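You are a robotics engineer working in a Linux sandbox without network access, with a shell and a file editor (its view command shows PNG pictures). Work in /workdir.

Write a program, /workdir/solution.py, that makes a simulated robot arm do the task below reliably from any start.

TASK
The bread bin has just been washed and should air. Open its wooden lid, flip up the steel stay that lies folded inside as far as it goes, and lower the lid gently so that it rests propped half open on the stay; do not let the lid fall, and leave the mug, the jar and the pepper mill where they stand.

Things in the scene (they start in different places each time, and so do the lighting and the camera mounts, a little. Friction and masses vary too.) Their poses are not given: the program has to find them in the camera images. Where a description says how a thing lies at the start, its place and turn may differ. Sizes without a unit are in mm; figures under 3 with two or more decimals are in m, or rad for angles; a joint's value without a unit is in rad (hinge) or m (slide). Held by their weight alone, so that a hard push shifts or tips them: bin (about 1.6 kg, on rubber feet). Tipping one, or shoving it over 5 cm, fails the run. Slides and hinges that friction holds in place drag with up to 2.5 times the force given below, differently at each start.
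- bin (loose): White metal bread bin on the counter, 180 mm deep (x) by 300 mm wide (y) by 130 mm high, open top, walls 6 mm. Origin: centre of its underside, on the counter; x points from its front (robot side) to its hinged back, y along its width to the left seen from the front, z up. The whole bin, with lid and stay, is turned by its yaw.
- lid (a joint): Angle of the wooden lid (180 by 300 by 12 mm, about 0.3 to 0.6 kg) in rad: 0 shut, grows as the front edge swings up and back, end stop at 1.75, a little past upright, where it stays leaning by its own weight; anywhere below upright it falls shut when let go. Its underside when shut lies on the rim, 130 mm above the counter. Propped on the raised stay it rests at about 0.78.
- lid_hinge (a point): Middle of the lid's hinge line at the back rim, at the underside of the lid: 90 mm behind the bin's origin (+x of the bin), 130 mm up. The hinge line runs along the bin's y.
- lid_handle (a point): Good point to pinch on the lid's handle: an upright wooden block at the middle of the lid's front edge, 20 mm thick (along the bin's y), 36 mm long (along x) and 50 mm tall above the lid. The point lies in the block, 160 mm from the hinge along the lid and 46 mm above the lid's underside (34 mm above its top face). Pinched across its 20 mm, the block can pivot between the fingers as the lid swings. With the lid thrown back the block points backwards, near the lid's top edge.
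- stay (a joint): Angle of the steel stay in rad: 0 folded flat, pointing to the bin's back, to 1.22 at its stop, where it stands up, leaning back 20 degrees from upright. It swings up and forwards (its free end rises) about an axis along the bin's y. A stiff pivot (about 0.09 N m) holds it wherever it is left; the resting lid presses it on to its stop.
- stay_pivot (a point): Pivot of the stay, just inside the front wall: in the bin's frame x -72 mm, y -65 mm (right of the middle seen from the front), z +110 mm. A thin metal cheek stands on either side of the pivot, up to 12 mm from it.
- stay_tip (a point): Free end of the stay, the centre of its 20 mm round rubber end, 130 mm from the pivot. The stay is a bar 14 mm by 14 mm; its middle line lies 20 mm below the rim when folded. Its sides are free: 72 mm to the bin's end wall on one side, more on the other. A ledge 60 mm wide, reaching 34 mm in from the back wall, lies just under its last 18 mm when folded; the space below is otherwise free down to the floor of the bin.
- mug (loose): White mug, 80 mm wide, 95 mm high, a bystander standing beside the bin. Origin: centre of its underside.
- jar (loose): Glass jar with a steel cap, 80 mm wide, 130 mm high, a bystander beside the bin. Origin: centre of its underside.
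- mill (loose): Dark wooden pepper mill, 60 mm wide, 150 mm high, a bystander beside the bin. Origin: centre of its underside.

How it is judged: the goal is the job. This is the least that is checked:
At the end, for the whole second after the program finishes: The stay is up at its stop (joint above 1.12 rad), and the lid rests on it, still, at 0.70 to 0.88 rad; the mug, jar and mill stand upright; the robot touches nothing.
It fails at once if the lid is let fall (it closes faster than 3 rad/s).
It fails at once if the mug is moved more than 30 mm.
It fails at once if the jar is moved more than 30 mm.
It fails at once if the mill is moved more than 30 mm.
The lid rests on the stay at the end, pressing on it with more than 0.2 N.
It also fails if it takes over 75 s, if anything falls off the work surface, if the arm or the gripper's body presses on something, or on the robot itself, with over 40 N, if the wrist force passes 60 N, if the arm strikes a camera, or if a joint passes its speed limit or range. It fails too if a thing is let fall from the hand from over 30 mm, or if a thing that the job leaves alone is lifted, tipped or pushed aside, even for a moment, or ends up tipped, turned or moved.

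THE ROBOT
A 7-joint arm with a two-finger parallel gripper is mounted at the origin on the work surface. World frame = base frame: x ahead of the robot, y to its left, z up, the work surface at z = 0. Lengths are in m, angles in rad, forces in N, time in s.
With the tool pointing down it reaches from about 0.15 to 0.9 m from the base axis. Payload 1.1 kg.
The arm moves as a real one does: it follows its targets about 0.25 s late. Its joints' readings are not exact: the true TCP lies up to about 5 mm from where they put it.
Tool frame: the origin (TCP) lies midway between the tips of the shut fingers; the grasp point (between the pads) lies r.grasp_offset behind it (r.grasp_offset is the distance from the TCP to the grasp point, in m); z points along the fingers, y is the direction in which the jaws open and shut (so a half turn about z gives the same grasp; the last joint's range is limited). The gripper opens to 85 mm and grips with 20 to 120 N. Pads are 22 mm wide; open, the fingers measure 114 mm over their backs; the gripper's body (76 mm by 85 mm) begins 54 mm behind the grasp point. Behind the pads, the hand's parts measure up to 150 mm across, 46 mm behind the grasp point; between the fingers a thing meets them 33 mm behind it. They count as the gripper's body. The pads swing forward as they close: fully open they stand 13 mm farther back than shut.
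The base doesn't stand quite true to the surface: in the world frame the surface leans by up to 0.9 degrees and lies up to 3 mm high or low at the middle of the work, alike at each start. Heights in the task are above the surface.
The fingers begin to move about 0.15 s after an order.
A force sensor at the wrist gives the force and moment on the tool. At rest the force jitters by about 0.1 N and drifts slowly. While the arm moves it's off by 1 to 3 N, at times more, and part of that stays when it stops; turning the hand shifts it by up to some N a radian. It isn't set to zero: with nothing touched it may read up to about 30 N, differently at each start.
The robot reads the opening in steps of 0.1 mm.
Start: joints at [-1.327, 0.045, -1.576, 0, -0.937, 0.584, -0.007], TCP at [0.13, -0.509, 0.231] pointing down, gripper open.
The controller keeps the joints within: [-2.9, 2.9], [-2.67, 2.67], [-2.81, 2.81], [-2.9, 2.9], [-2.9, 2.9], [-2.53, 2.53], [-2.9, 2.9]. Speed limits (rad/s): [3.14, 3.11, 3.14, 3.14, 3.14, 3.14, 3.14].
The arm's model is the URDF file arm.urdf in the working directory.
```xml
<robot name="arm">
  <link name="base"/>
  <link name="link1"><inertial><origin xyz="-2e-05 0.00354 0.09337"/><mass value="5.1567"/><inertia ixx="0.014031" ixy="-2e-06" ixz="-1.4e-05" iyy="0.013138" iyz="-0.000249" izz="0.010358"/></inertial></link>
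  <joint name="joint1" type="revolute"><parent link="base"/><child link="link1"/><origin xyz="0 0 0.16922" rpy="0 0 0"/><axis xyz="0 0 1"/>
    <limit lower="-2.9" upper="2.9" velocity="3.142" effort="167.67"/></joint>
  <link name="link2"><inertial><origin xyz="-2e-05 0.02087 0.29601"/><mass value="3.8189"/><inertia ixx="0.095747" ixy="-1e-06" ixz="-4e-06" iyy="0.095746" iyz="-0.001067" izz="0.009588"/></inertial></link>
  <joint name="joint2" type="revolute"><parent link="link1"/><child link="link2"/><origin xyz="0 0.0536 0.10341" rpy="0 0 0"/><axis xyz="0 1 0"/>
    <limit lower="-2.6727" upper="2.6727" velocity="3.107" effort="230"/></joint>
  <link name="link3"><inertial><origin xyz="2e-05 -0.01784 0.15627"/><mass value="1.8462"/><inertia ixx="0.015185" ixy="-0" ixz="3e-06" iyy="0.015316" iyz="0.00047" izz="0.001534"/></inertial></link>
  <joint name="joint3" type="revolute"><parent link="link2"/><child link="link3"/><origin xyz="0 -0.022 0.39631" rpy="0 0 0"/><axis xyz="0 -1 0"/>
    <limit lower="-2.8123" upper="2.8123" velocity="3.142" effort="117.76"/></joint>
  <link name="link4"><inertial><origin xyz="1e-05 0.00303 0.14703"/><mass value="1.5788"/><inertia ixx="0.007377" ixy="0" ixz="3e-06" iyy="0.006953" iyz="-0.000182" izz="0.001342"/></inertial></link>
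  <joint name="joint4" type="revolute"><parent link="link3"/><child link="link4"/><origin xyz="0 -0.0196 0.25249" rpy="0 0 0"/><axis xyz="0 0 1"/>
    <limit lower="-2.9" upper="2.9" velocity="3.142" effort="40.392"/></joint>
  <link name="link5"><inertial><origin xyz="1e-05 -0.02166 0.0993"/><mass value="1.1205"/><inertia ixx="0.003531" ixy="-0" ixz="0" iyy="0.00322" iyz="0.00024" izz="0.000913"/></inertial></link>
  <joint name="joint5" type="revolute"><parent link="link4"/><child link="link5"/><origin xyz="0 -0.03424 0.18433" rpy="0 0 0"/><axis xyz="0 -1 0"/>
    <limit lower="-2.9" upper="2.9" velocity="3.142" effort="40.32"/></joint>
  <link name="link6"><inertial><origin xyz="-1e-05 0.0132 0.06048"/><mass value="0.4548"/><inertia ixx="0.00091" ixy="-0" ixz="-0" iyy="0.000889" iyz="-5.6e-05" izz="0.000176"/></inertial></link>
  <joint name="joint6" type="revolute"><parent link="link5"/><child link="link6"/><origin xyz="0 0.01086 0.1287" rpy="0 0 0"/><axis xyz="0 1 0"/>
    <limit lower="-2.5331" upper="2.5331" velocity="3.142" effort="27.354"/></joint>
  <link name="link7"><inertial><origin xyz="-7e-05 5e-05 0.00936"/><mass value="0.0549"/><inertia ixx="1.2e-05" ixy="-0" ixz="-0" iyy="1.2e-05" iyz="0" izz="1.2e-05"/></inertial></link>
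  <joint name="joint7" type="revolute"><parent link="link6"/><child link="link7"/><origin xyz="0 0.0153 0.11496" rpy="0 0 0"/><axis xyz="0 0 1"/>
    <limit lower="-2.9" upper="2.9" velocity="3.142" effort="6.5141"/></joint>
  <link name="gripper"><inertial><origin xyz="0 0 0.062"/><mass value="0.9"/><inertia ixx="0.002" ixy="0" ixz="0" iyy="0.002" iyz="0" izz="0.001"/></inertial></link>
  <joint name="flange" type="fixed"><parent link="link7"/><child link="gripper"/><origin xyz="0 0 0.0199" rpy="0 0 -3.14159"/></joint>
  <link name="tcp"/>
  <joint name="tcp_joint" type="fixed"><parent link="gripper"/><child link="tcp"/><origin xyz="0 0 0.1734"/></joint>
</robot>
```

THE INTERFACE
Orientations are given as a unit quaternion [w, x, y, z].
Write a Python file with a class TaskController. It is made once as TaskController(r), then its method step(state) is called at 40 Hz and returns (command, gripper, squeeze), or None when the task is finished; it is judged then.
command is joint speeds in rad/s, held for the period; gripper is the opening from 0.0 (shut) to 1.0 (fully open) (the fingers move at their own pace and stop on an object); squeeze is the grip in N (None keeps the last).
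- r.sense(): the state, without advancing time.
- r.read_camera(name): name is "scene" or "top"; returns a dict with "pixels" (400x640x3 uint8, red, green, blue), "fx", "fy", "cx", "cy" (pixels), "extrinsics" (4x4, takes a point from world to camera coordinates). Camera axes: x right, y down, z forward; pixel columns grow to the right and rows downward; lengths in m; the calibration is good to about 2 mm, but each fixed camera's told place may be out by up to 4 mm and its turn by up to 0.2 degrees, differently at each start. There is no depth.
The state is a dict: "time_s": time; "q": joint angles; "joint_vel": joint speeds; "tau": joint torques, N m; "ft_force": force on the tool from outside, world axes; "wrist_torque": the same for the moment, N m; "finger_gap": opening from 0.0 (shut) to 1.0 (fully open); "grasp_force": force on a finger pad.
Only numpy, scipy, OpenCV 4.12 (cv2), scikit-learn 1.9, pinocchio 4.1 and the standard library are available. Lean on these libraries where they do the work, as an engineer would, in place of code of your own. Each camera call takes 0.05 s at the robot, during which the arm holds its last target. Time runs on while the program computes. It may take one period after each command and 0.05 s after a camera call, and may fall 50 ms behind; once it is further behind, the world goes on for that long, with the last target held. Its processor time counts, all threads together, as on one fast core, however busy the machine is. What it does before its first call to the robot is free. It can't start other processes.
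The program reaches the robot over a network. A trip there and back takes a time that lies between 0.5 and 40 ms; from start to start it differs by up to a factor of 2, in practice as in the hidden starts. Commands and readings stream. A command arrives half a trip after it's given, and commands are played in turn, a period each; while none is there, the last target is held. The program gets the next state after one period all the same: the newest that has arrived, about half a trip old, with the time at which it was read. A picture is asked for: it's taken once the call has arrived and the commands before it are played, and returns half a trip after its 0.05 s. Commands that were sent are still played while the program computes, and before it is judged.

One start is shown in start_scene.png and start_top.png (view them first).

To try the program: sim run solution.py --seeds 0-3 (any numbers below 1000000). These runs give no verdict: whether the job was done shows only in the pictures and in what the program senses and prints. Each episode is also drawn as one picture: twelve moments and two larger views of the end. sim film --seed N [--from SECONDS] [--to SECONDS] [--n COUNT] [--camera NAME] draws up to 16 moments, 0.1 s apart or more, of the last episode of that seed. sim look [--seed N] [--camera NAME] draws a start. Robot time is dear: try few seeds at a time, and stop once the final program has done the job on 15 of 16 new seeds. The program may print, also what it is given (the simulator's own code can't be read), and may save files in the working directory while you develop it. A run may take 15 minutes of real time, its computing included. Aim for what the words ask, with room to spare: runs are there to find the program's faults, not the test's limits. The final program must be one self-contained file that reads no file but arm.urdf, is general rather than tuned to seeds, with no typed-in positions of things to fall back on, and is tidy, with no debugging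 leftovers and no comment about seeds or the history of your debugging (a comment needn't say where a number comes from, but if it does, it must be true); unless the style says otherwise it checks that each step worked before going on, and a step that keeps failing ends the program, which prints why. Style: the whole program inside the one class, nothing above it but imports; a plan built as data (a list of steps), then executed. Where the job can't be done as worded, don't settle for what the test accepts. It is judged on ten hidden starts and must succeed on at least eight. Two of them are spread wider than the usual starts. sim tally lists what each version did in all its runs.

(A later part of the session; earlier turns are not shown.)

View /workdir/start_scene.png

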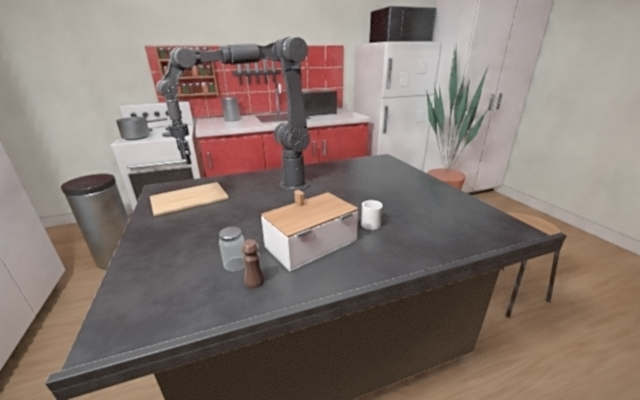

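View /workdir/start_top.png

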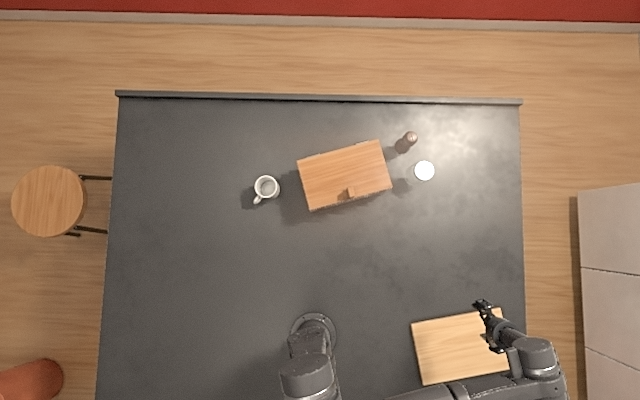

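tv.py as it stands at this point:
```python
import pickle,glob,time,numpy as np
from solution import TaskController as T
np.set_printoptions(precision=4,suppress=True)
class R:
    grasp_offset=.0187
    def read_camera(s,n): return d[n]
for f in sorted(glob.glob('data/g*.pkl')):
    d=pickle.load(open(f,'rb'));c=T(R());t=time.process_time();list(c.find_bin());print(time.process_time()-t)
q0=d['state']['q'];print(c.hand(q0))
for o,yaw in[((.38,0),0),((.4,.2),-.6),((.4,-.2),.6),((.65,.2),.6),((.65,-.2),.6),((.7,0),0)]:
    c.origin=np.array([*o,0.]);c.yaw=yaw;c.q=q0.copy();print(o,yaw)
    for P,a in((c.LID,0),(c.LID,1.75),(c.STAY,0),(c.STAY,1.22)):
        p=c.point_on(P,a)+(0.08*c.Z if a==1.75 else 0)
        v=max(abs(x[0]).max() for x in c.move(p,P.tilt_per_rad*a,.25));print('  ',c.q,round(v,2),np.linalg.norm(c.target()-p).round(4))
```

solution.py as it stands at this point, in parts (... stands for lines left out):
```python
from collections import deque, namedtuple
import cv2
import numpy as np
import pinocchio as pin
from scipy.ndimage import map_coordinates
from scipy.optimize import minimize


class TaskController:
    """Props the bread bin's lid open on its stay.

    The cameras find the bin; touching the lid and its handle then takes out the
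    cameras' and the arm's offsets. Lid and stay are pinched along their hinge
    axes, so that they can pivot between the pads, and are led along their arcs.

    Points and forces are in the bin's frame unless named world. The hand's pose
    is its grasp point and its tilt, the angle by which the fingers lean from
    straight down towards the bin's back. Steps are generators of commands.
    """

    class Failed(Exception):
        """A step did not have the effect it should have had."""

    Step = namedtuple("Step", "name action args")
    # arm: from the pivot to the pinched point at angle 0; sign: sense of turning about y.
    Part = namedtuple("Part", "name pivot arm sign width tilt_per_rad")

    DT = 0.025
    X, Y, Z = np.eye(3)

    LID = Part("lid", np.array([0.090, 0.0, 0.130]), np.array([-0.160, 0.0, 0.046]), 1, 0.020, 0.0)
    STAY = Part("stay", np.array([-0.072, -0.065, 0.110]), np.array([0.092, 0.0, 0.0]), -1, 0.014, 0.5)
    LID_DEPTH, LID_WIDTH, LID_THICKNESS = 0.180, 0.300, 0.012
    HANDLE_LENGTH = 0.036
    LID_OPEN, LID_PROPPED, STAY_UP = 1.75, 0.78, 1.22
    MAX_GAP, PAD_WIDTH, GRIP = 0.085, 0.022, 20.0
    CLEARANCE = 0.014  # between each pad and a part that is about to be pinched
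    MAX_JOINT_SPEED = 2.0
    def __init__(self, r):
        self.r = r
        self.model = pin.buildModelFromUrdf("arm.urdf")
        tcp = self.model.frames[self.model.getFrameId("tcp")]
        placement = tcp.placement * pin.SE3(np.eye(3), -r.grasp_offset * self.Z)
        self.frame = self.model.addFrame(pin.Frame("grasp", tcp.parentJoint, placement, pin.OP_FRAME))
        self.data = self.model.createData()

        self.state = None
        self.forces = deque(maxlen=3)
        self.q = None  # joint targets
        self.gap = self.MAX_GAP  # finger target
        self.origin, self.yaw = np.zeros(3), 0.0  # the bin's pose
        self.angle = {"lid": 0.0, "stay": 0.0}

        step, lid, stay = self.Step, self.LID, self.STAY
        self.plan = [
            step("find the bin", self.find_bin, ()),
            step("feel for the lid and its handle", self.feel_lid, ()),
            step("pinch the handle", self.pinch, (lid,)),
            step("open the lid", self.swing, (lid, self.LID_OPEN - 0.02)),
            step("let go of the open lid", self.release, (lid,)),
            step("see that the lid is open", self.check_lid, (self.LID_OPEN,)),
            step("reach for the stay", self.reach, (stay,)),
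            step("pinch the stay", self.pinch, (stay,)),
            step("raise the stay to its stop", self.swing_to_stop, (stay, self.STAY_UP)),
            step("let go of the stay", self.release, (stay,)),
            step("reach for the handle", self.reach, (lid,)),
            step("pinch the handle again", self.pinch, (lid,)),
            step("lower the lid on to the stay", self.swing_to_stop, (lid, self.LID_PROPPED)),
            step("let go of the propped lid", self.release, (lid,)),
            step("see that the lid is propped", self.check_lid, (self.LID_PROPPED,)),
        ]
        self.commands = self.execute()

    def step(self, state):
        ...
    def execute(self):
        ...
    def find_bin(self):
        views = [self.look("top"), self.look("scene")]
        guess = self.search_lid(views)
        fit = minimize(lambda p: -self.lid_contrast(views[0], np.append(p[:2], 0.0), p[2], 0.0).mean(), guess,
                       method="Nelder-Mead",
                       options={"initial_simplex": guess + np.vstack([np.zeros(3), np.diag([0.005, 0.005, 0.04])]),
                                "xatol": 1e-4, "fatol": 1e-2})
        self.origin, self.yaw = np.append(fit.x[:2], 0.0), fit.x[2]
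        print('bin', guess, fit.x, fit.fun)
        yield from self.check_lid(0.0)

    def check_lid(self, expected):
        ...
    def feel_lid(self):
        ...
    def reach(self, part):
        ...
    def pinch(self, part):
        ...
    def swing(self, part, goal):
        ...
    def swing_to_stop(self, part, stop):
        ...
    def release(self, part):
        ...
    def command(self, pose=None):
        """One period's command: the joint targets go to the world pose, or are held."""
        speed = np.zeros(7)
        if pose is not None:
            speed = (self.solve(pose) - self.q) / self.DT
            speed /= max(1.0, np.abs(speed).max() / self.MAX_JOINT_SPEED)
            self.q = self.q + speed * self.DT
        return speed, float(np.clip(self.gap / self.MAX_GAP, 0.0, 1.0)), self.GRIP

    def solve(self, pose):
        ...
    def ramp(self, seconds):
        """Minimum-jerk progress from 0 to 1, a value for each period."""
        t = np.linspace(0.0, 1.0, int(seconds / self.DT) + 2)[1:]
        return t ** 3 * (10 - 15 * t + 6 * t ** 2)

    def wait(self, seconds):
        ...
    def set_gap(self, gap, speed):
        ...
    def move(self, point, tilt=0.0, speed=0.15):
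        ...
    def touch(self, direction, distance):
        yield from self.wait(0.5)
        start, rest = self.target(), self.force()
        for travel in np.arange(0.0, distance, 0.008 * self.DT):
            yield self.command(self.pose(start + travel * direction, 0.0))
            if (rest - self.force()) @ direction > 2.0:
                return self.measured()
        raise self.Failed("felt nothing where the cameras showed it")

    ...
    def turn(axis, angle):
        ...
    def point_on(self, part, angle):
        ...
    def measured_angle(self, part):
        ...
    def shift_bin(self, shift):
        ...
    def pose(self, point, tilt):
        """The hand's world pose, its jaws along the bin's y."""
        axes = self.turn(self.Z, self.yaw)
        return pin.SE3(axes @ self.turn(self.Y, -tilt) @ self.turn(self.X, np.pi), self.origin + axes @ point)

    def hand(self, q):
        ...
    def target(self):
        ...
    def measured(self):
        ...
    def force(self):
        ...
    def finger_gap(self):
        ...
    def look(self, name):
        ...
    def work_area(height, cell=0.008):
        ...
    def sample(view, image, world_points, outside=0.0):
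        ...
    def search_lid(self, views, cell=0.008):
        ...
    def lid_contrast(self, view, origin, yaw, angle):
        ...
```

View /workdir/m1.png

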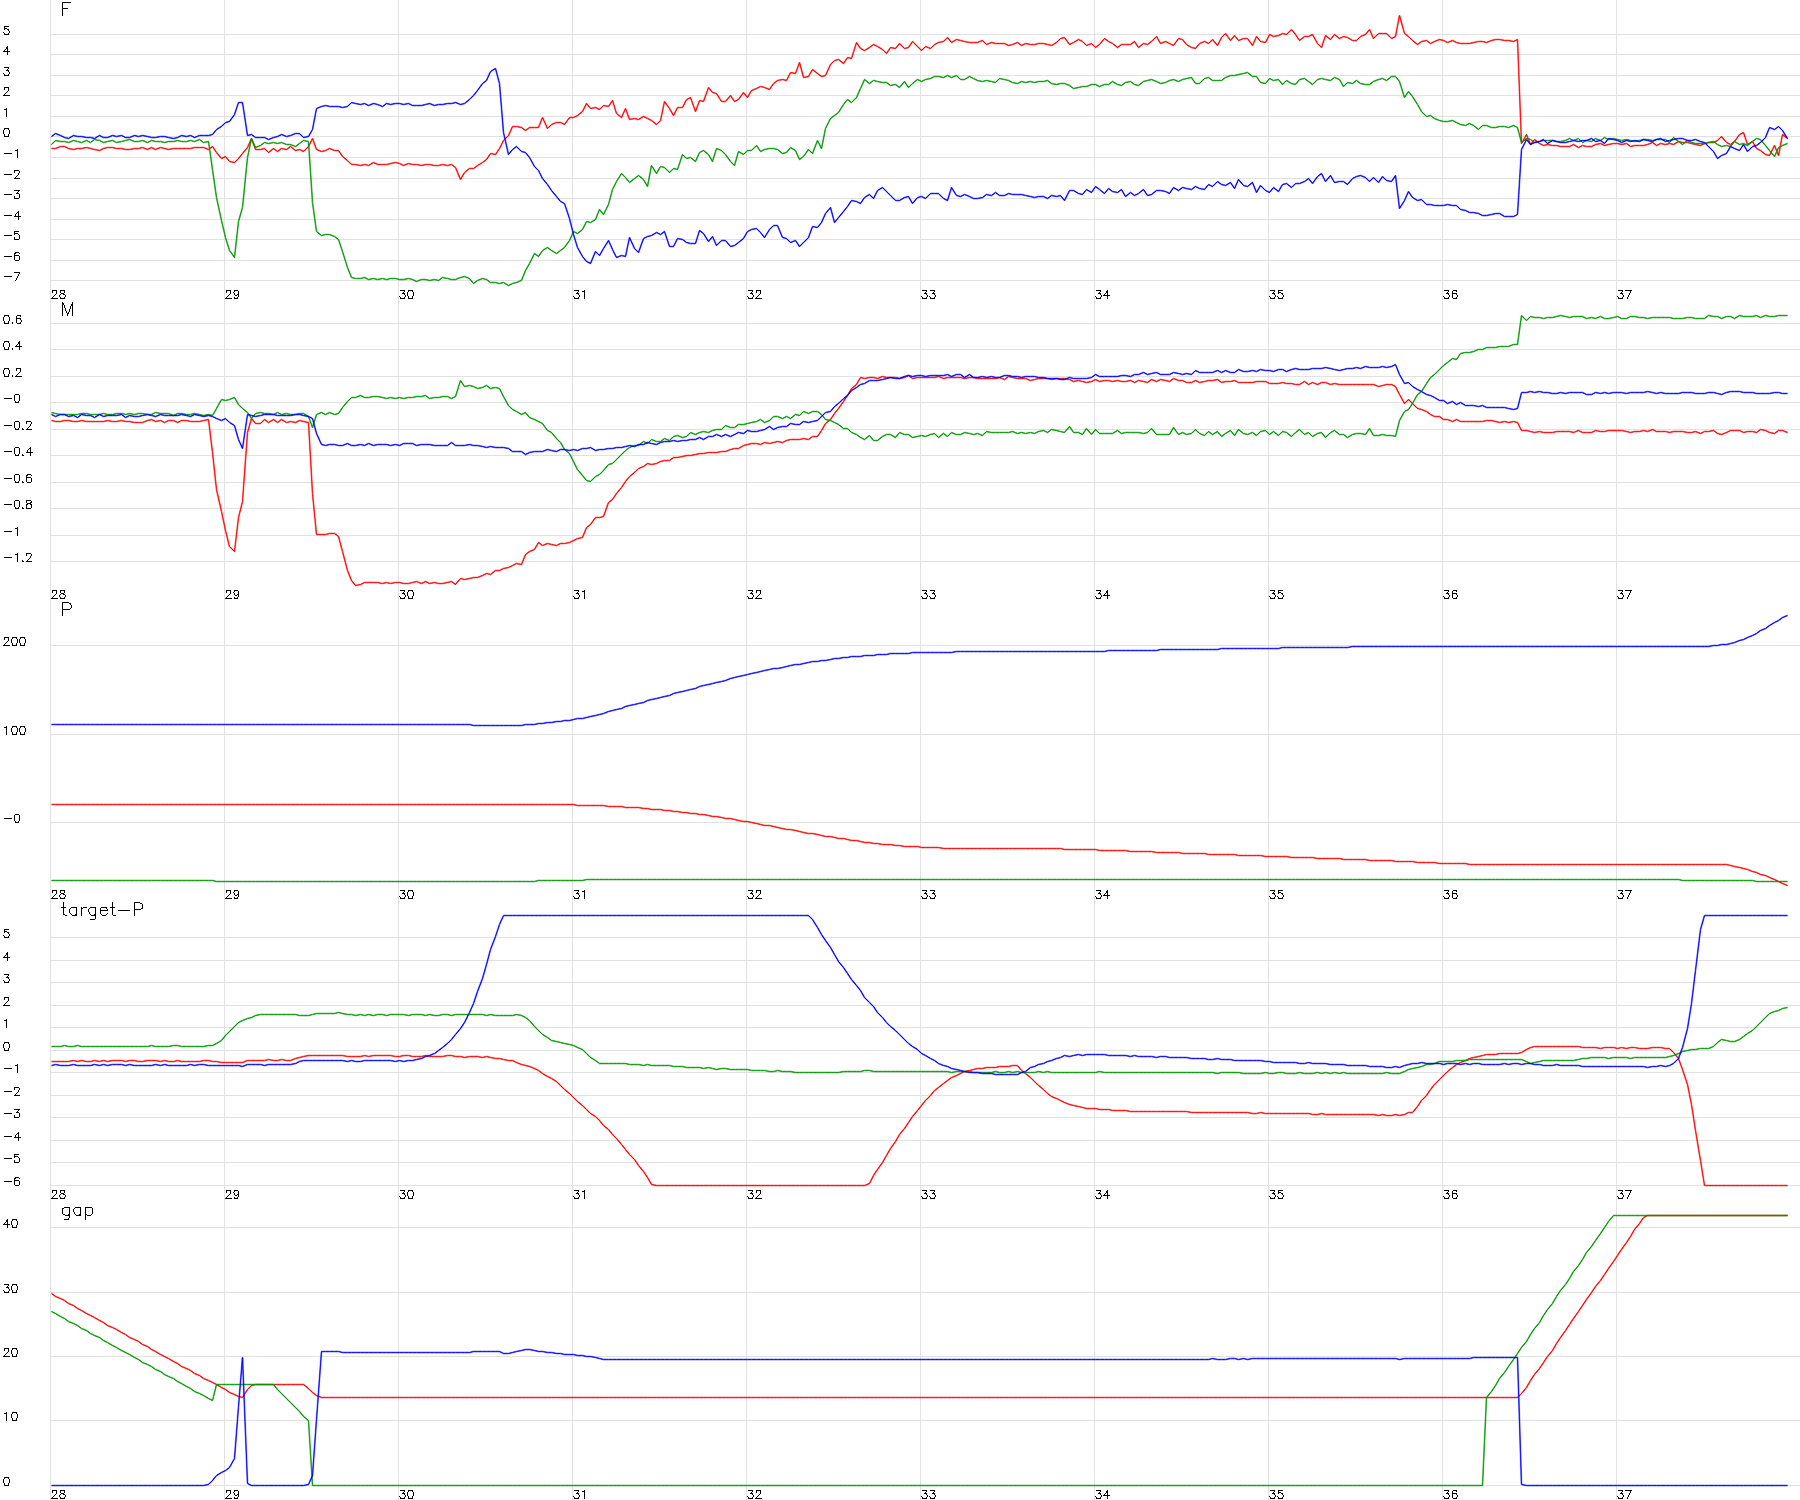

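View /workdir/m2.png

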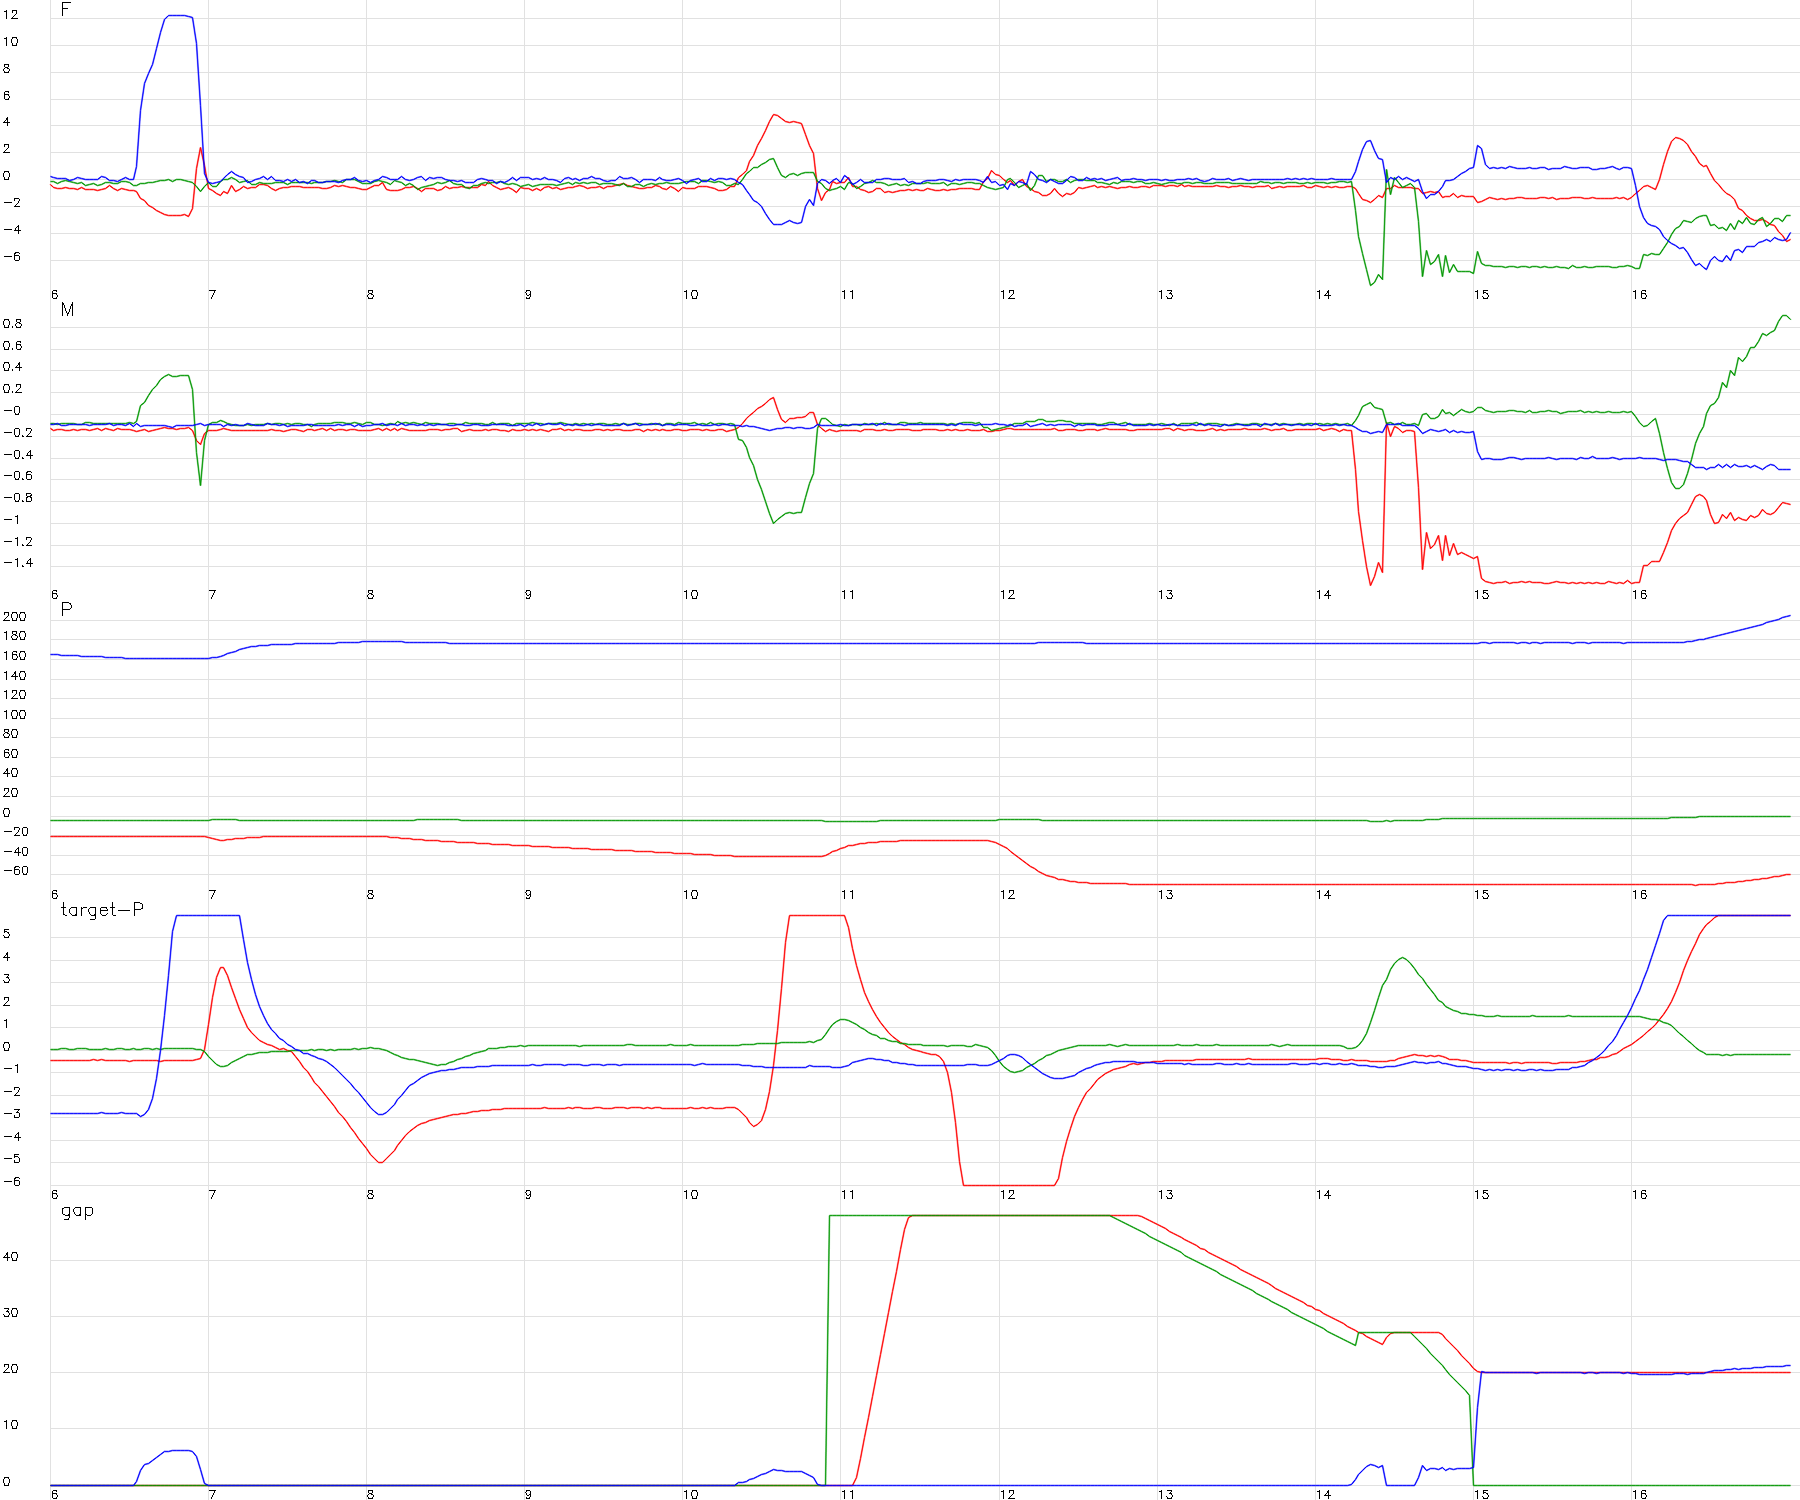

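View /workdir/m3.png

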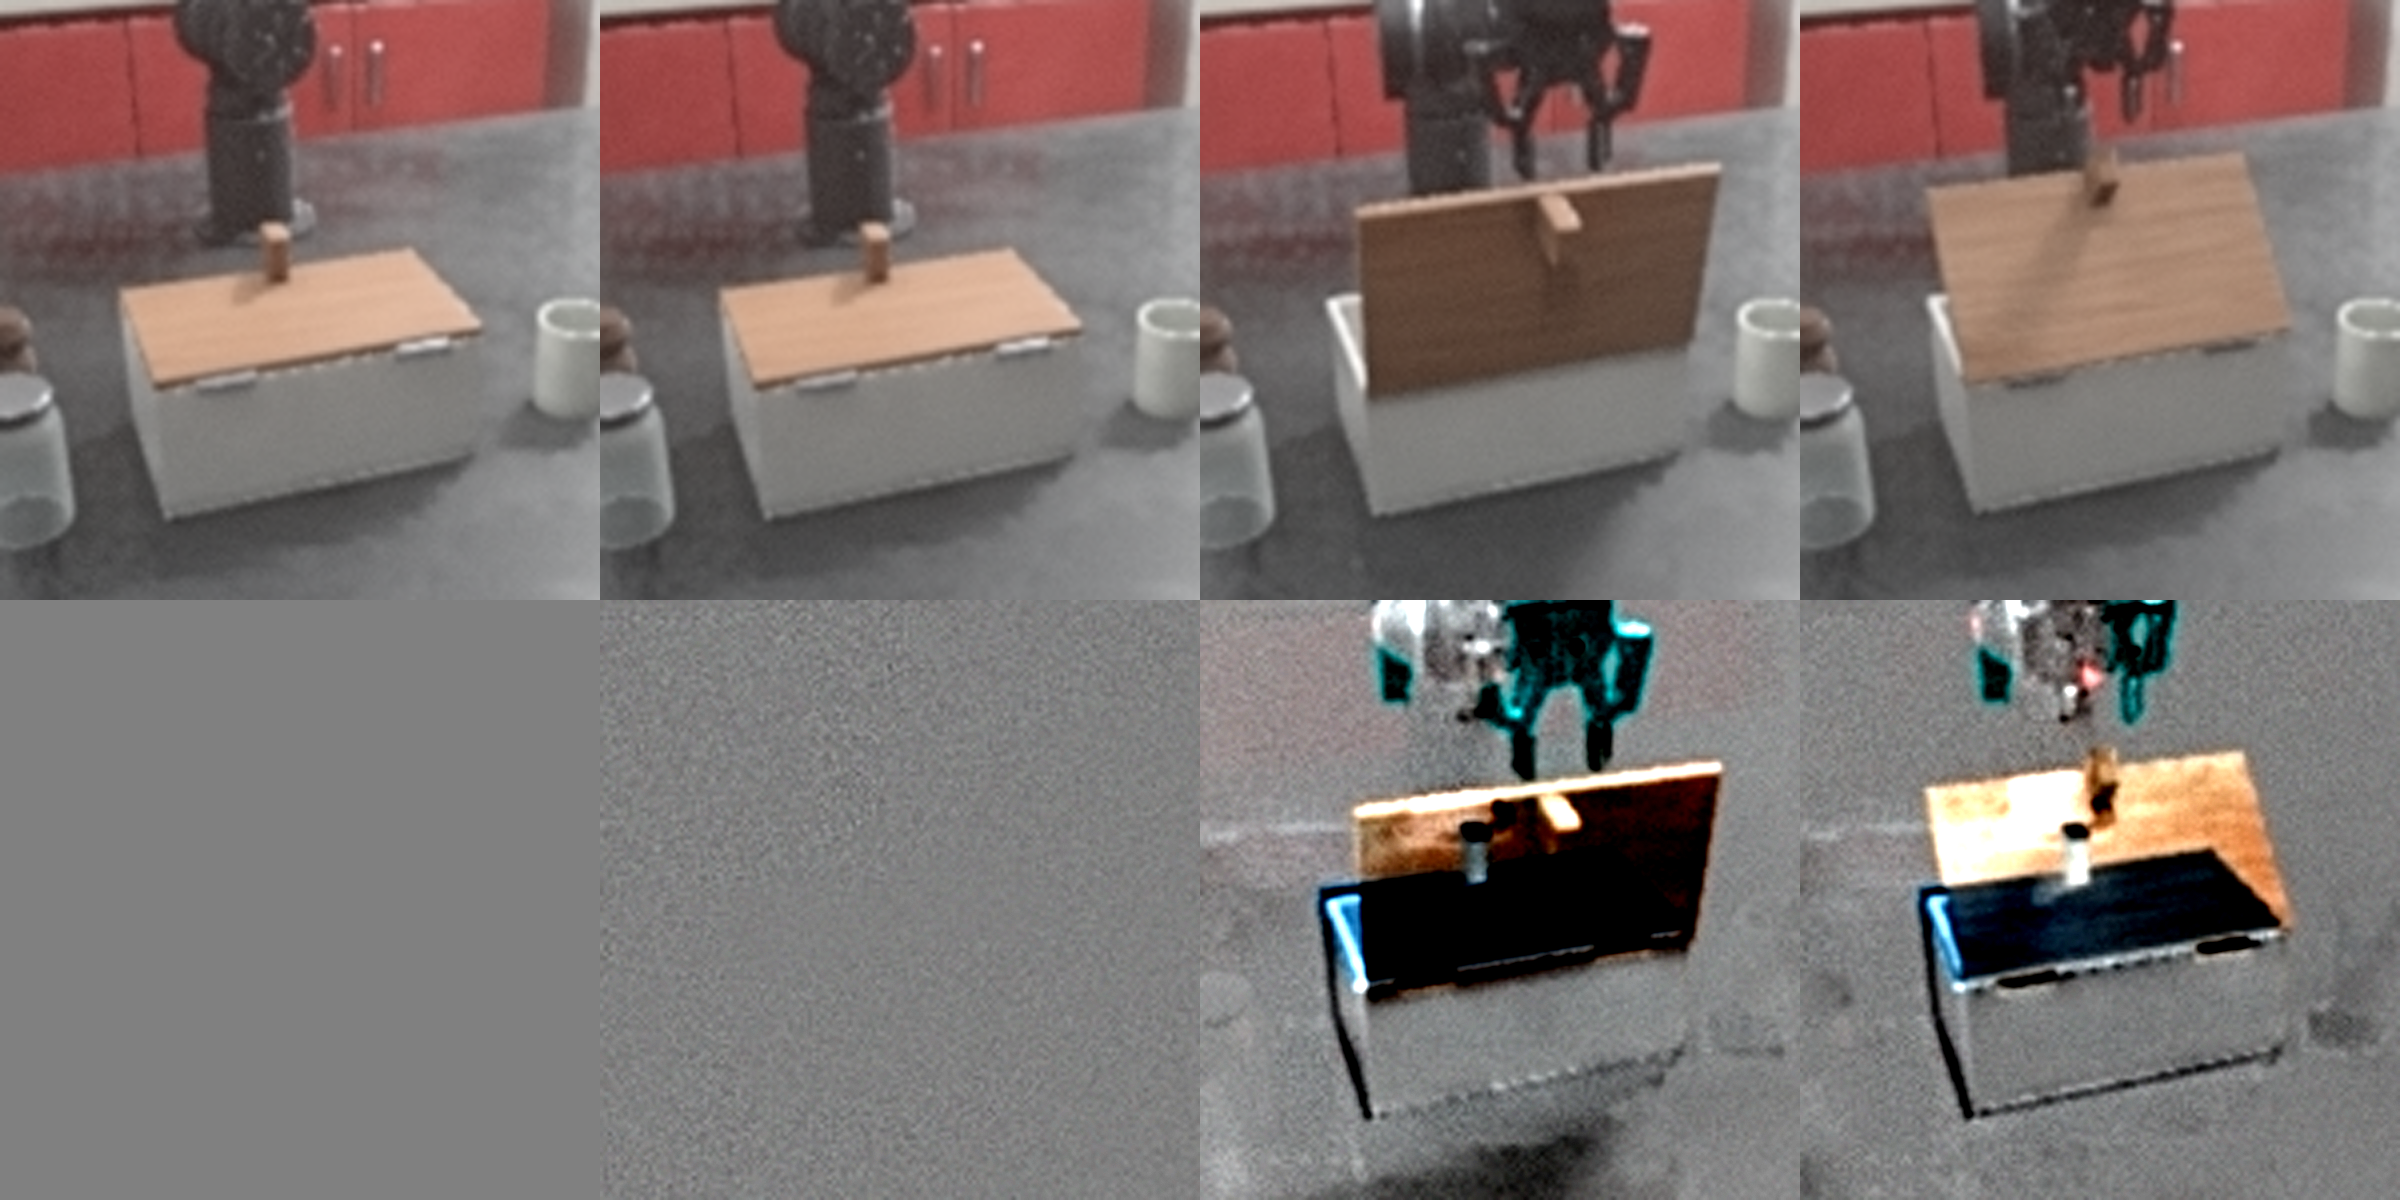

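```bash
cd /workdir; cat > solution.py <<'E'
from collections import deque, namedtuple

import cv2
import numpy as np
import pinocchio as pin
from scipy.ndimage import map_coordinates
from scipy.optimize import minimize


class TaskController:
    """Props the bread bin's lid open on its stay.

    The cameras find the bin; touching the lid and its handle then takes out the
    cameras' and the arm's offsets. Lid and stay are pinched along their hinge
    axes, so that they can pivot between the pads, and are led along their arcs
    until a stop is felt.

    Points and forces are in the bin's frame unless called world. The hand's pose
    is its grasp point and its tilt, the angle by which the fingers lean from
    straight down towards the bin's back. Steps are generators of commands.
    """

    class Failed(Exception):
        """A step did not have the effect it should have had."""

    Step = namedtuple("Step", "name action args")
    # arm: from the pivot to the pinched point at angle 0; sign: sense of turning about y;
    # follow_from: the angle beyond which the hand turns with the part.
    Part = namedtuple("Part", "name pivot arm sign width follow_from")

    DT = 0.025
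    ATTEMPTS = 2
    X, Y, Z = np.eye(3)

    LID = Part("lid", np.array([0.090, 0.0, 0.130]), np.array([-0.160, 0.0, 0.046]), 1, 0.020, np.inf)
    STAY = Part("stay", np.array([-0.072, -0.065, 0.110]), np.array([0.095, 0.0, 0.0]), -1, 0.014, 0.55)
    LID_DEPTH, LID_WIDTH, LID_THICKNESS = 0.180, 0.300, 0.012
    HANDLE_LENGTH = 0.036
    LID_OPEN, LID_PROPPED, STAY_UP = 1.75, 0.78, 1.22

    MAX_GAP, PAD_WIDTH, GRIP = 0.085, 0.022, 20.0
    CLEARANCE = 0.014  # between each pad and a part that is about to be pinched
    STOP_WINDOW = 0.016  # a stop is felt for over this much arc either side of its place
    CREEP_SPEED = 0.008
    COMPLIANCE = 0.0005  # m/s per N with which the hand gives way across an arc
    MAX_GIVE = 0.008
    MAX_FORCE = 35.0
    MAX_JOINT_SPEED = 2.2

    def __init__(self, r):
        self.r = r
        self.model = pin.buildModelFromUrdf("arm.urdf")
        tcp = self.model.frames[self.model.getFrameId("tcp")]
        self.wrist_to_grasp = tcp.placement * pin.SE3(np.eye(3), -r.grasp_offset * self.Z)
        self.frame = self.model.addFrame(pin.Frame("grasp", tcp.parentJoint, self.wrist_to_grasp, pin.OP_FRAME))
        self.data = self.model.createData()

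        self.state = None
        self.readings = deque(maxlen=3)  # the latest world forces and moments
        self.bias = None
        self.q = None  # joint targets
        self.gap = self.MAX_GAP  # finger target
        self.seen_pose = None  # the bin's x, y and yaw according to the cameras
        self.origin, self.axes = np.zeros(3), np.eye(3)  # the bin's frame according to the arm
        self.angle = {"lid": 0.0, "stay": 0.0}
        self.held = None
        self.give = np.zeros(2)  # how far the hand has left the arc: outwards and along y

        step, lid, stay = self.Step, self.LID, self.STAY
        self.plan = [
            step("find the bin", self.find_bin, ()),
            step("feel for the lid and its handle", self.feel_lid, ()),
            step("pinch the handle", self.pinch, (lid,)),
            step("open the lid", self.swing_to_stop, (lid, self.LID_OPEN, 1)),
            step("let go of the open lid", self.release, (lid,)),
            step("see that the lid is open", self.check_lid, (self.LID_OPEN, 0.4)),
            step("reach for the stay", self.reach, (stay,)),
            step("pinch the stay", self.pinch, (stay,)),
            step("raise the stay to its stop", self.swing_to_stop, (stay, self.STAY_UP, 1)),
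            step("let go of the stay", self.release, (stay,)),
            step("reach for the handle", self.reach, (lid,)),
            step("pinch the handle again", self.pinch, (lid,)),
            step("lower the lid on to the stay", self.swing_to_stop, (lid, self.LID_PROPPED, -1)),
            step("let go of the propped lid", self.release, (lid,)),
            step("see that the lid is propped", self.check_lid, (self.LID_PROPPED, 0.12)),
        ]
        self.commands = self.execute()

    def step(self, state):
        self.state = state
        self.readings.append(np.array([state["ft_force"], state["wrist_torque"]]))
        if self.q is None:
            self.q, self.bias = np.array(state["q"]), self.readings[0]
        return next(self.commands, None)

    def execute(self):
        for step in self.plan:
            for attempt in range(1, self.ATTEMPTS + 1):
                try:
                    yield from step.action(*step.args)
                    break
                except self.Failed as why:
                    print(f"Attempt {attempt} to {step.name} failed: {why}.")
            else:
                print(f"Giving up: could not {step.name}.")
                yield from self.make_safe()
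                return
        print("The lid rests on the raised stay.")

    def make_safe(self):
        """Lets go of a held part, leaning the lid back first; a lid that will not go back stays held."""
        try:
            if self.held is self.LID:
                yield from self.swing(self.LID, self.LID_OPEN - 0.05)
            if self.held is not None:
                yield from self.release(self.held)
        except self.Failed as why:
            print(f"Could not let go safely: {why}.")

    # ---- Steps ----

    def find_bin(self):
        top, scene = self.look("top"), self.look("scene")
        guess = self.search_lid([top, scene])
        simplex = guess + np.vstack([np.zeros(3), np.diag([0.005, 0.005, 0.04])])
        fit = minimize(lambda pose: -self.lid_contrast(top, pose, 0.0, 0.007), guess, method="Nelder-Mead",
                       options={"initial_simplex": simplex, "xatol": 1e-4, "fatol": 1e-2})
        if -fit.fun < 10.0:
            raise self.Failed("the top camera shows no lid")
        self.seen_pose = fit.x
        self.origin, self.axes = np.append(fit.x[:2], 0.0), pin.exp3(fit.x[2] * self.Z)
        yield from self.check_lid(0.0, 0.3)

    def check_lid(self, expected, tolerance):
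        yield from self.wait(0.1)
        view = self.look("scene")
        angles = np.linspace(0.0, self.LID_OPEN, 88)
        contrast, angle = max((self.lid_contrast(view, self.seen_pose, a, 0.015), a) for a in angles)
        if contrast < 4.0:
            raise self.Failed("the scene camera shows no lid")
        if abs(angle - expected) > tolerance:
            raise self.Failed(f"the lid shows at {angle:.2f} rad instead of {expected:.2f}")

    def feel_lid(self):
        """Corrects the bin's z on the lid and its x on the handle's back, then opens the fingers beside it."""
        at_handle = self.point_on(self.LID, 0.0) + (self.HANDLE_LENGTH + self.PAD_WIDTH) / 2 * self.X
        behind_handle = at_handle + 0.016 * self.X
        at_lid = np.append(behind_handle[:2], self.LID.pivot[2] + self.LID_THICKNESS + self.r.grasp_offset)
        self.gap = 0.0
        yield from self.move(at_lid + 0.09 * self.Z, speed=0.25)
        yield from self.move(at_lid + 0.014 * self.Z)
        yield from self.touch(at_lid, -self.Z)
        yield from self.move(behind_handle)
        yield from self.touch(at_handle, -self.X)
        yield from self.move(behind_handle)
        yield from self.open_fingers(self.LID, 0.1)

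    def reach(self, part):
        """Passes over the open lid's top edge and comes down with a finger on either side of the part."""
        angle = self.angle[part.name]
        goal = self.point_on(part, angle)
        height = self.LID.pivot[2] + self.LID_DEPTH + self.r.grasp_offset + 0.03
        self.gap = part.width + 2 * self.CLEARANCE
        for point in np.append(self.grasp_point(self.q)[:2], height), np.append(goal[:2], height), goal:
            yield from self.move(point, self.tilt_for(part, angle))
        yield from self.wait(0.3)
        if np.linalg.norm(self.grasp_point(self.state["q"]) - goal) > 0.006:
            raise self.Failed("the hand did not get there")

    def pinch(self, part):
        """Closes slowly until one pad touches, centres the hand on the part, then grips."""
        angle = self.angle[part.name]
        point, tilt = self.point_on(part, angle), self.tilt_for(part, angle)
        yield from self.open_fingers(part, 0.1)
        yield from self.move(point, tilt)
        yield from self.tare()
        while self.gap > part.width - 0.003 and abs(self.force() @ self.Y) < 0.8:
            self.gap -= 0.013 * self.DT
            yield self.command()
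        slack = self.finger_gap() - part.width
        if slack > 0.001:
            self.gap = self.finger_gap()
            self.origin += self.axes @ self.Y * np.sign(self.force() @ self.Y) * slack / 2
            yield from self.move(point, tilt)
            yield from self.wait(0.2)
        yield from self.set_gap(part.width - 0.003, 0.02)
        self.gap = 0.0
        yield from self.wait(0.3)
        self.held, self.give = part, np.zeros(2)
        self.check_hold(part)

    def swing_to_stop(self, part, stop, way):
        """Swings the part close to its stop, then creeps on until the moment about its hinge jumps."""
        radius = np.linalg.norm(part.arm)
        yield from self.swing(part, stop - way * self.STOP_WINDOW / radius)
        resistance = deque(maxlen=round(0.6 / self.DT))
        for arc in np.arange(-self.STOP_WINDOW, self.STOP_WINDOW, self.CREEP_SPEED * self.DT):
            yield self.lead(part, stop + way * arc / radius)
            resistance.append(-way * self.hinge_moment(part))
            if resistance[-1] - min(resistance) > 2.5 * radius and arc > -self.STOP_WINDOW + 0.004:
                break
        else:
            raise self.Failed("felt no stop")
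        # The arm lags: take back the part of the way that it has not yet pressed into the stop.
        for angle in self.angle[part.name] - way * np.linspace(0.0, 0.002, 4) / radius:
            yield self.lead(part, angle)

    def release(self, part):
        """Opens the fingers and draws the hand back along them."""
        yield from self.open_fingers(part, 0.04)
        self.held = None
        tilt = self.tilt_for(part, self.angle[part.name])
        yield from self.move(self.grasp_point(self.q) + 0.075 * pin.exp3(-tilt * self.Y) @ self.Z, tilt)

    # ---- Contact ----

    def touch(self, expected, direction):
        """Creeps into a surface and moves the bin's frame by how far it lay from where it was expected."""
        yield from self.tare()
        start = self.grasp_point(self.q)
        for travel in np.arange(0.0, 2 * (expected - start) @ direction, self.CREEP_SPEED * self.DT):
            yield self.command(self.pose(start + travel * direction, 0.0))
            if -self.force() @ direction > 1.5:
                contact = self.grasp_point(self.state["q"])
                yield from self.wait(0.075)
                if -self.force() @ direction > 2.0:
                    self.origin += self.axes @ direction * ((contact - expected) @ direction)
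                    return
        raise self.Failed("felt nothing where the cameras showed it")

    def swing(self, part, goal):
        start = self.angle[part.name]
        for progress in self.ramp(0.5 + abs(goal - start) / 0.4):
            yield self.lead(part, start + progress * (goal - start))

    def lead(self, part, angle):
        """One period's command along the part's arc, giving way to forces across it."""
        self.check_hold(part)
        self.check_force()
        outward = self.grasp_point(self.state["q"]) - part.pivot
        across = np.array([outward / np.linalg.norm(outward), self.Y])
        self.give += self.COMPLIANCE * self.DT * across @ self.force()
        self.give = np.clip(self.give, -self.MAX_GIVE, self.MAX_GIVE)
        self.angle[part.name] = angle
        return self.command(self.pose(self.point_on(part, angle) + self.give @ across, self.tilt_for(part, angle)))

    def check_hold(self, part):
        if abs(self.finger_gap() - part.width) > 0.007:
            self.held = None
            raise self.Failed(f"the {part.name} is not in the grip")

    def check_force(self):
        if np.linalg.norm(self.force()) > self.MAX_FORCE:
            raise self.Failed("something blocks the hand")

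    def tare(self):
        yield from self.wait(0.5)
        self.bias = np.mean(self.readings, axis=0)

    def wrench(self):
        """Force on the hand and its moment about the wrist."""
        return (np.mean(self.readings, axis=0) - self.bias) @ self.axes

    def force(self):
        return self.wrench()[0]

    def hinge_moment(self, part):
        """Moment with which the part urges the hand about its hinge; friction at the pads cancels out of it."""
        force, moment = self.wrench()
        wrist = self.hand(self.state["q"]) * self.wrist_to_grasp.inverse()
        lever = (wrist.translation - self.origin) @ self.axes - part.pivot
        return part.sign * (moment + np.cross(lever, force)) @ self.Y

    def finger_gap(self):
        return self.state["finger_gap"] * self.MAX_GAP

    # ---- Motion ----

    def command(self, pose=None):
        """One period's command: the joint targets go to the world pose, or are held."""
        speed = np.zeros(7)
        if pose is not None:
            speed = (self.solve(pose) - self.q) / self.DT
            speed /= max(1.0, np.abs(speed).max() / self.MAX_JOINT_SPEED)
            self.q = self.q + speed * self.DT
        return speed, float(self.gap / self.MAX_GAP), self.GRIP

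    def solve(self, pose):
        """Inverse kinematics near the joint targets; joint 5 straightens in step with the elbow."""
        q = self.q.copy()
        for _ in range(2):
            error = np.append(pin.log6(self.hand(q).actInv(pose)).vector, 0.0)
            jacobian = pin.computeFrameJacobian(self.model, self.data, q, self.frame)
            jacobian = np.vstack([jacobian, [0, 0, -0.6, 0, 1, 0, 0]])
            q += np.linalg.solve(jacobian.T @ jacobian + 1e-4 * np.eye(7), jacobian.T @ error)
        return np.clip(q, self.model.lowerPositionLimit + 0.05, self.model.upperPositionLimit - 0.05)

    def move(self, point, tilt=0.0, speed=0.17):
        start, goal = self.hand(self.q), self.pose(point, tilt)
        shift = goal.translation - start.translation
        turn = pin.log3(goal.rotation @ start.rotation.T)
        for progress in self.ramp(0.3 + max(np.linalg.norm(shift) / speed, np.linalg.norm(turn) / 0.7)):
            self.check_force()
            rotation = pin.exp3(progress * turn) @ start.rotation
            yield self.command(pin.SE3(rotation, start.translation + progress * shift))

    def open_fingers(self, part, speed):
        self.gap = self.finger_gap()
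        yield from self.set_gap(part.width + 2 * self.CLEARANCE, speed)
        for _ in range(round(1.0 / self.DT)):
            if self.finger_gap() > self.gap - 0.002:
                return
            yield self.command()
        raise self.Failed("the fingers did not open")

    def set_gap(self, goal, speed):
        for gap in np.linspace(self.gap, goal, int(abs(goal - self.gap) / speed / self.DT) + 2):
            self.gap = gap
            yield self.command()

    def wait(self, seconds):
        for _ in range(round(seconds / self.DT)):
            yield self.command()

    def ramp(self, seconds):
        """Minimum-jerk progress from 0 to 1, a value for each period."""
        t = np.linspace(0.0, 1.0, int(seconds / self.DT) + 2)[1:]
        return t ** 3 * (10 - 15 * t + 6 * t ** 2)

    # ---- Geometry ----

    def point_on(self, part, angle):
        return part.pivot + pin.exp3(part.sign * angle * self.Y) @ part.arm

    @staticmethod
    def tilt_for(part, angle):
        """Upright at first, then eases into turning with the part, lest pad friction drag the bin along."""
        return -part.sign * 0.05 * np.logaddexp(0.0, (angle - part.follow_from) / 0.05)

    def pose(self, point, tilt):
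        """The hand's world pose, its jaws along the bin's y."""
        rotation = self.axes @ pin.exp3(-tilt * self.Y) @ pin.exp3(np.pi * self.X)
        return pin.SE3(rotation, self.origin + self.axes @ point)

    def hand(self, q):
        pin.forwardKinematics(self.model, self.data, np.asarray(q))
        return pin.updateFramePlacement(self.model, self.data, self.frame).copy()

    def grasp_point(self, q):
        return (self.hand(q).translation - self.origin) @ self.axes

    # ---- Vision ----

    def look(self, name):
        """A camera's picture, with a map of how wood-coloured each pixel is, taking the counter for grey."""
        view = dict(self.r.read_camera(name))
        channels = cv2.split(view["pixels"].astype(np.float32))
        counter = self.work_area(0.0, 0.025)
        grey = np.array([np.nanmedian(self.sample(view, channel, counter, np.nan)) for channel in channels])
        red, green, blue = (channel * gain for channel, gain in zip(channels, grey.mean() / grey))
        view["wood"] = np.clip(np.minimum(red - blue, 4 * (green - blue)), 0, None)
        return view

    @staticmethod
    def work_area(height, cell):
        """A level grid of world points over the space ahead of the arm."""
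        x, y = np.mgrid[0.0:1.0:cell, -0.7:0.7:cell]
        return np.dstack([x, y, np.full_like(x, height)])

    @staticmethod
    def sample(view, image, world_points, outside=0.0):
        extrinsics = np.asarray(view["extrinsics"])
        x, y, z = np.moveaxis(world_points @ extrinsics[:3, :3].T + extrinsics[:3, 3], -1, 0)
        rows, columns = view["fy"] * y / z + view["cy"], view["fx"] * x / z + view["cx"]
        return map_coordinates(image, [rows, columns], order=1, cval=outside)

    def search_lid(self, views, cell=0.008):
        """Rough x, y and yaw of the lid-sized patch of wood that all views agree lies at the shut lid's height."""
        grid = self.work_area(self.LID.pivot[2] + self.LID_THICKNESS, cell)
        maps = [self.sample(view, view["wood"], grid) for view in views]
        x, y = np.mgrid[-28:29, -28:29] * cell
        candidates = []
        for yaw in np.radians(np.arange(-85, 90, 5)):
            beyond = np.maximum(np.abs(x * np.cos(yaw) + y * np.sin(yaw)) - self.LID_DEPTH / 2,
                                np.abs(y * np.cos(yaw) - x * np.sin(yaw)) - self.LID_WIDTH / 2)
            inside, around = beyond < 0, (beyond >= 0) & (beyond < 0.03)
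            kernel = inside / inside.sum() - around / around.sum()
            score = np.prod([np.maximum(cv2.filter2D(m, -1, kernel), 0) for m in maps], axis=0)
            candidates.append((score.max(), *grid.reshape(-1, 3)[score.argmax(), :2], yaw))
        return np.array(max(candidates)[1:])

    def lid_contrast(self, view, bin_pose, angle, margin):
        """How much more wood shows a margin inside the lid's outline than a margin outside it."""
        lid = (pin.SE3(pin.exp3(bin_pose[2] * self.Z), np.append(bin_pose[:2], 0.0))
               * pin.SE3(pin.exp3(angle * self.Y), self.LID.pivot))
        camera = lid.actInv(np.linalg.inv(view["extrinsics"])[:3, 3].copy())
        outward = np.array([self.X, self.Y, -self.X, -self.Y])[:, None]
        along = np.cross(self.Z, outward) * np.linspace(-0.9, 0.9, 30)[:, None]
        outline = (outward + along - self.X) * [self.LID_DEPTH / 2, self.LID_WIDTH / 2, 0.0]
        side_hidden = ((camera - outline) * outward).sum(axis=-1) < 0
        outline[side_hidden, 2] = self.LID_THICKNESS
        points = np.array([outline - margin * outward, outline + margin * outward])
        inner, outer = self.sample(view, view["wood"], points @ lid.rotation.T + lid.translation)
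        return (inner - outer).mean()
E
python3 - <<'E'
s=open('/workdir/wrap.txt').read()
s=s.replace('s.yaw','float(np.arctan2(s.axes[1,0],s.axes[0,0]))').replace("round(s.finger_gap()*1000,1))","round(s.finger_gap()*1000,1),np.round(s.give*1000,1))")
s=s.replace("                print('  [","                if st.name[:3] not in('let','rea','see'): print('  [")
s=s.replace("s.origin.copy(),float(np.arctan2(s.axes[1,0],s.axes[0,0]))))\n        if c","s.origin.copy(),float(np.arctan2(s.axes[1,0],s.axes[0,0])),s.hinge_moment(s.held) if s.held else 0))\n        if c")
open('/workdir/wrap.txt','w').write(s)
s=open('/workdir/pl.py').read()
s=s.replace("('P',P),","('hinge',np.array([[l[6]]*3 for l in log])),")
open('/workdir/pl.py','w').write(s)
E
sed -i 's/c=T(R());t=/c=T(R());c.q=d["state"]["q"];t=/; s/print(time.process_time()-t)/print(c.seen_pose)/; /^q0=/,$d' tv.py; python3 tv.py; cat solution.py wrap.txt > dev.py; sim run dev.py --seeds 0-1
```

```text
[0.5159 0.071  0.2718]
[ 0.5529 -0.1377 -0.4053]
[ 0.5516 -0.0985 -0.0083]
[ 0.6369  0.0412 -0.547 ]
[0.5031 0.0354 0.1084]
[ 0.6131  0.0004 -0.229 ]
seed 0: ran (57.17 s, 0.05 s of it while the program computed)
  peaks (forces smoothed over 0.04 s; joint_speed as a share of its limit): {'wrist_N': 12.56, 'joint_speed': 0.46}
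  printed:
      [0.3] find the bin [551.6 -98.5   0. ] -0.008 {'lid': 0.0, 'stay': 0.0} 85.0 [0. 0.]
      [11.7] feel for the lid and its handle [547.  -98.5  -1.6] -0.008 {'lid': 0.0, 'stay': 0.0} 46.7 [0. 0.]
      [15.9] pinch the handle [ 547.  -102.2   -1.6] -0.008 {'lid': 0.0, 'stay': 0.0} 20.0 [0. 0.]
      [24.5] open the lid [ 547.  -102.2   -1.6] -0.008 {'lid': 1.824, 'stay': 0.0} 19.9 [-0.8 -1. ]
      [34.1] pinch the stay [ 547.  -103.1   -1.6] -0.008 {'lid': 1.824, 'stay': 0.0} 13.7 [0. 0.]
      [40.0] raise the stay to its stop [ 547.  -103.1   -1.6] -0.008 {'lid': 1.824, 'stay': 1.247} 13.6 [ 1.6 -1.7]
      [49.6] pinch the handle again [ 547.  -103.1   -1.6] -0.008 {'lid': 1.824, 'stay': 1.247} 19.8 [0. 0.]
      [54.1] lower the lid on to the stay [ 547.  -103.1   -1.6] -0.008 {'lid': 0.815, 'stay': 1.247} 19.8 [1.1 0.3]
    The lid rests on the raised stay.
    log 59815
seed 1: ran (56.61 s, 0.06 s of it while the program computed)
  peaks (forces smoothed over 0.04 s; joint_speed as a share of its limit): {'wrist_N': 14.51, 'joint_speed': 0.44}
  printed:
      [0.3] find the bin [515.9  71.    0. ] 0.272 {'lid': 0.0, 'stay': 0.0} 85.0 [0. 0.]
      [11.8] feel for the lid and its handle [515.3  70.8  -2.8] 0.272 {'lid': 0.0, 'stay': 0.0} 46.7 [0. 0.]
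      [15.8] pinch the handle [517.8  61.7  -2.8] 0.272 {'lid': 0.0, 'stay': 0.0} 19.9 [0. 0.]
      [24.2] open the lid [517.8  61.7  -2.8] 0.272 {'lid': 1.82, 'stay': 0.0} 19.8 [-2.6  0.6]
      [33.3] pinch the stay [517.8  61.7  -2.8] 0.272 {'lid': 1.82, 'stay': 0.0} 13.6 [0. 0.]
      [39.1] raise the stay to its stop [517.8  61.7  -2.8] 0.272 {'lid': 1.82, 'stay': 1.241} 13.6 [ 1.8 -2.5]
      [48.6] pinch the handle again [517.8  61.7  -2.8] 0.272 {'lid': 1.82, 'stay': 1.241} 19.6 [0. 0.]
      [53.4] lower the lid on to the stay [517.8  61.7  -2.8] 0.272 {'lid': 0.804, 'stay': 1.241} 19.6 [ 2.9 -0.7]
    Attempt 1 to see that the lid is propped failed: the lid shows at 0.62 rad instead of 0.78.
    Attempt 2 to see that the lid is propped failed: the lid shows at 0.62 rad instead of 0.78.
    Giving up: could not see that the lid is propped.
    log 81039
seed 0 drawn, picture: /workdir/pics/film_9_0.png
seed 1 drawn, picture: /workdir/pics/film_9_1.png
2 run
```

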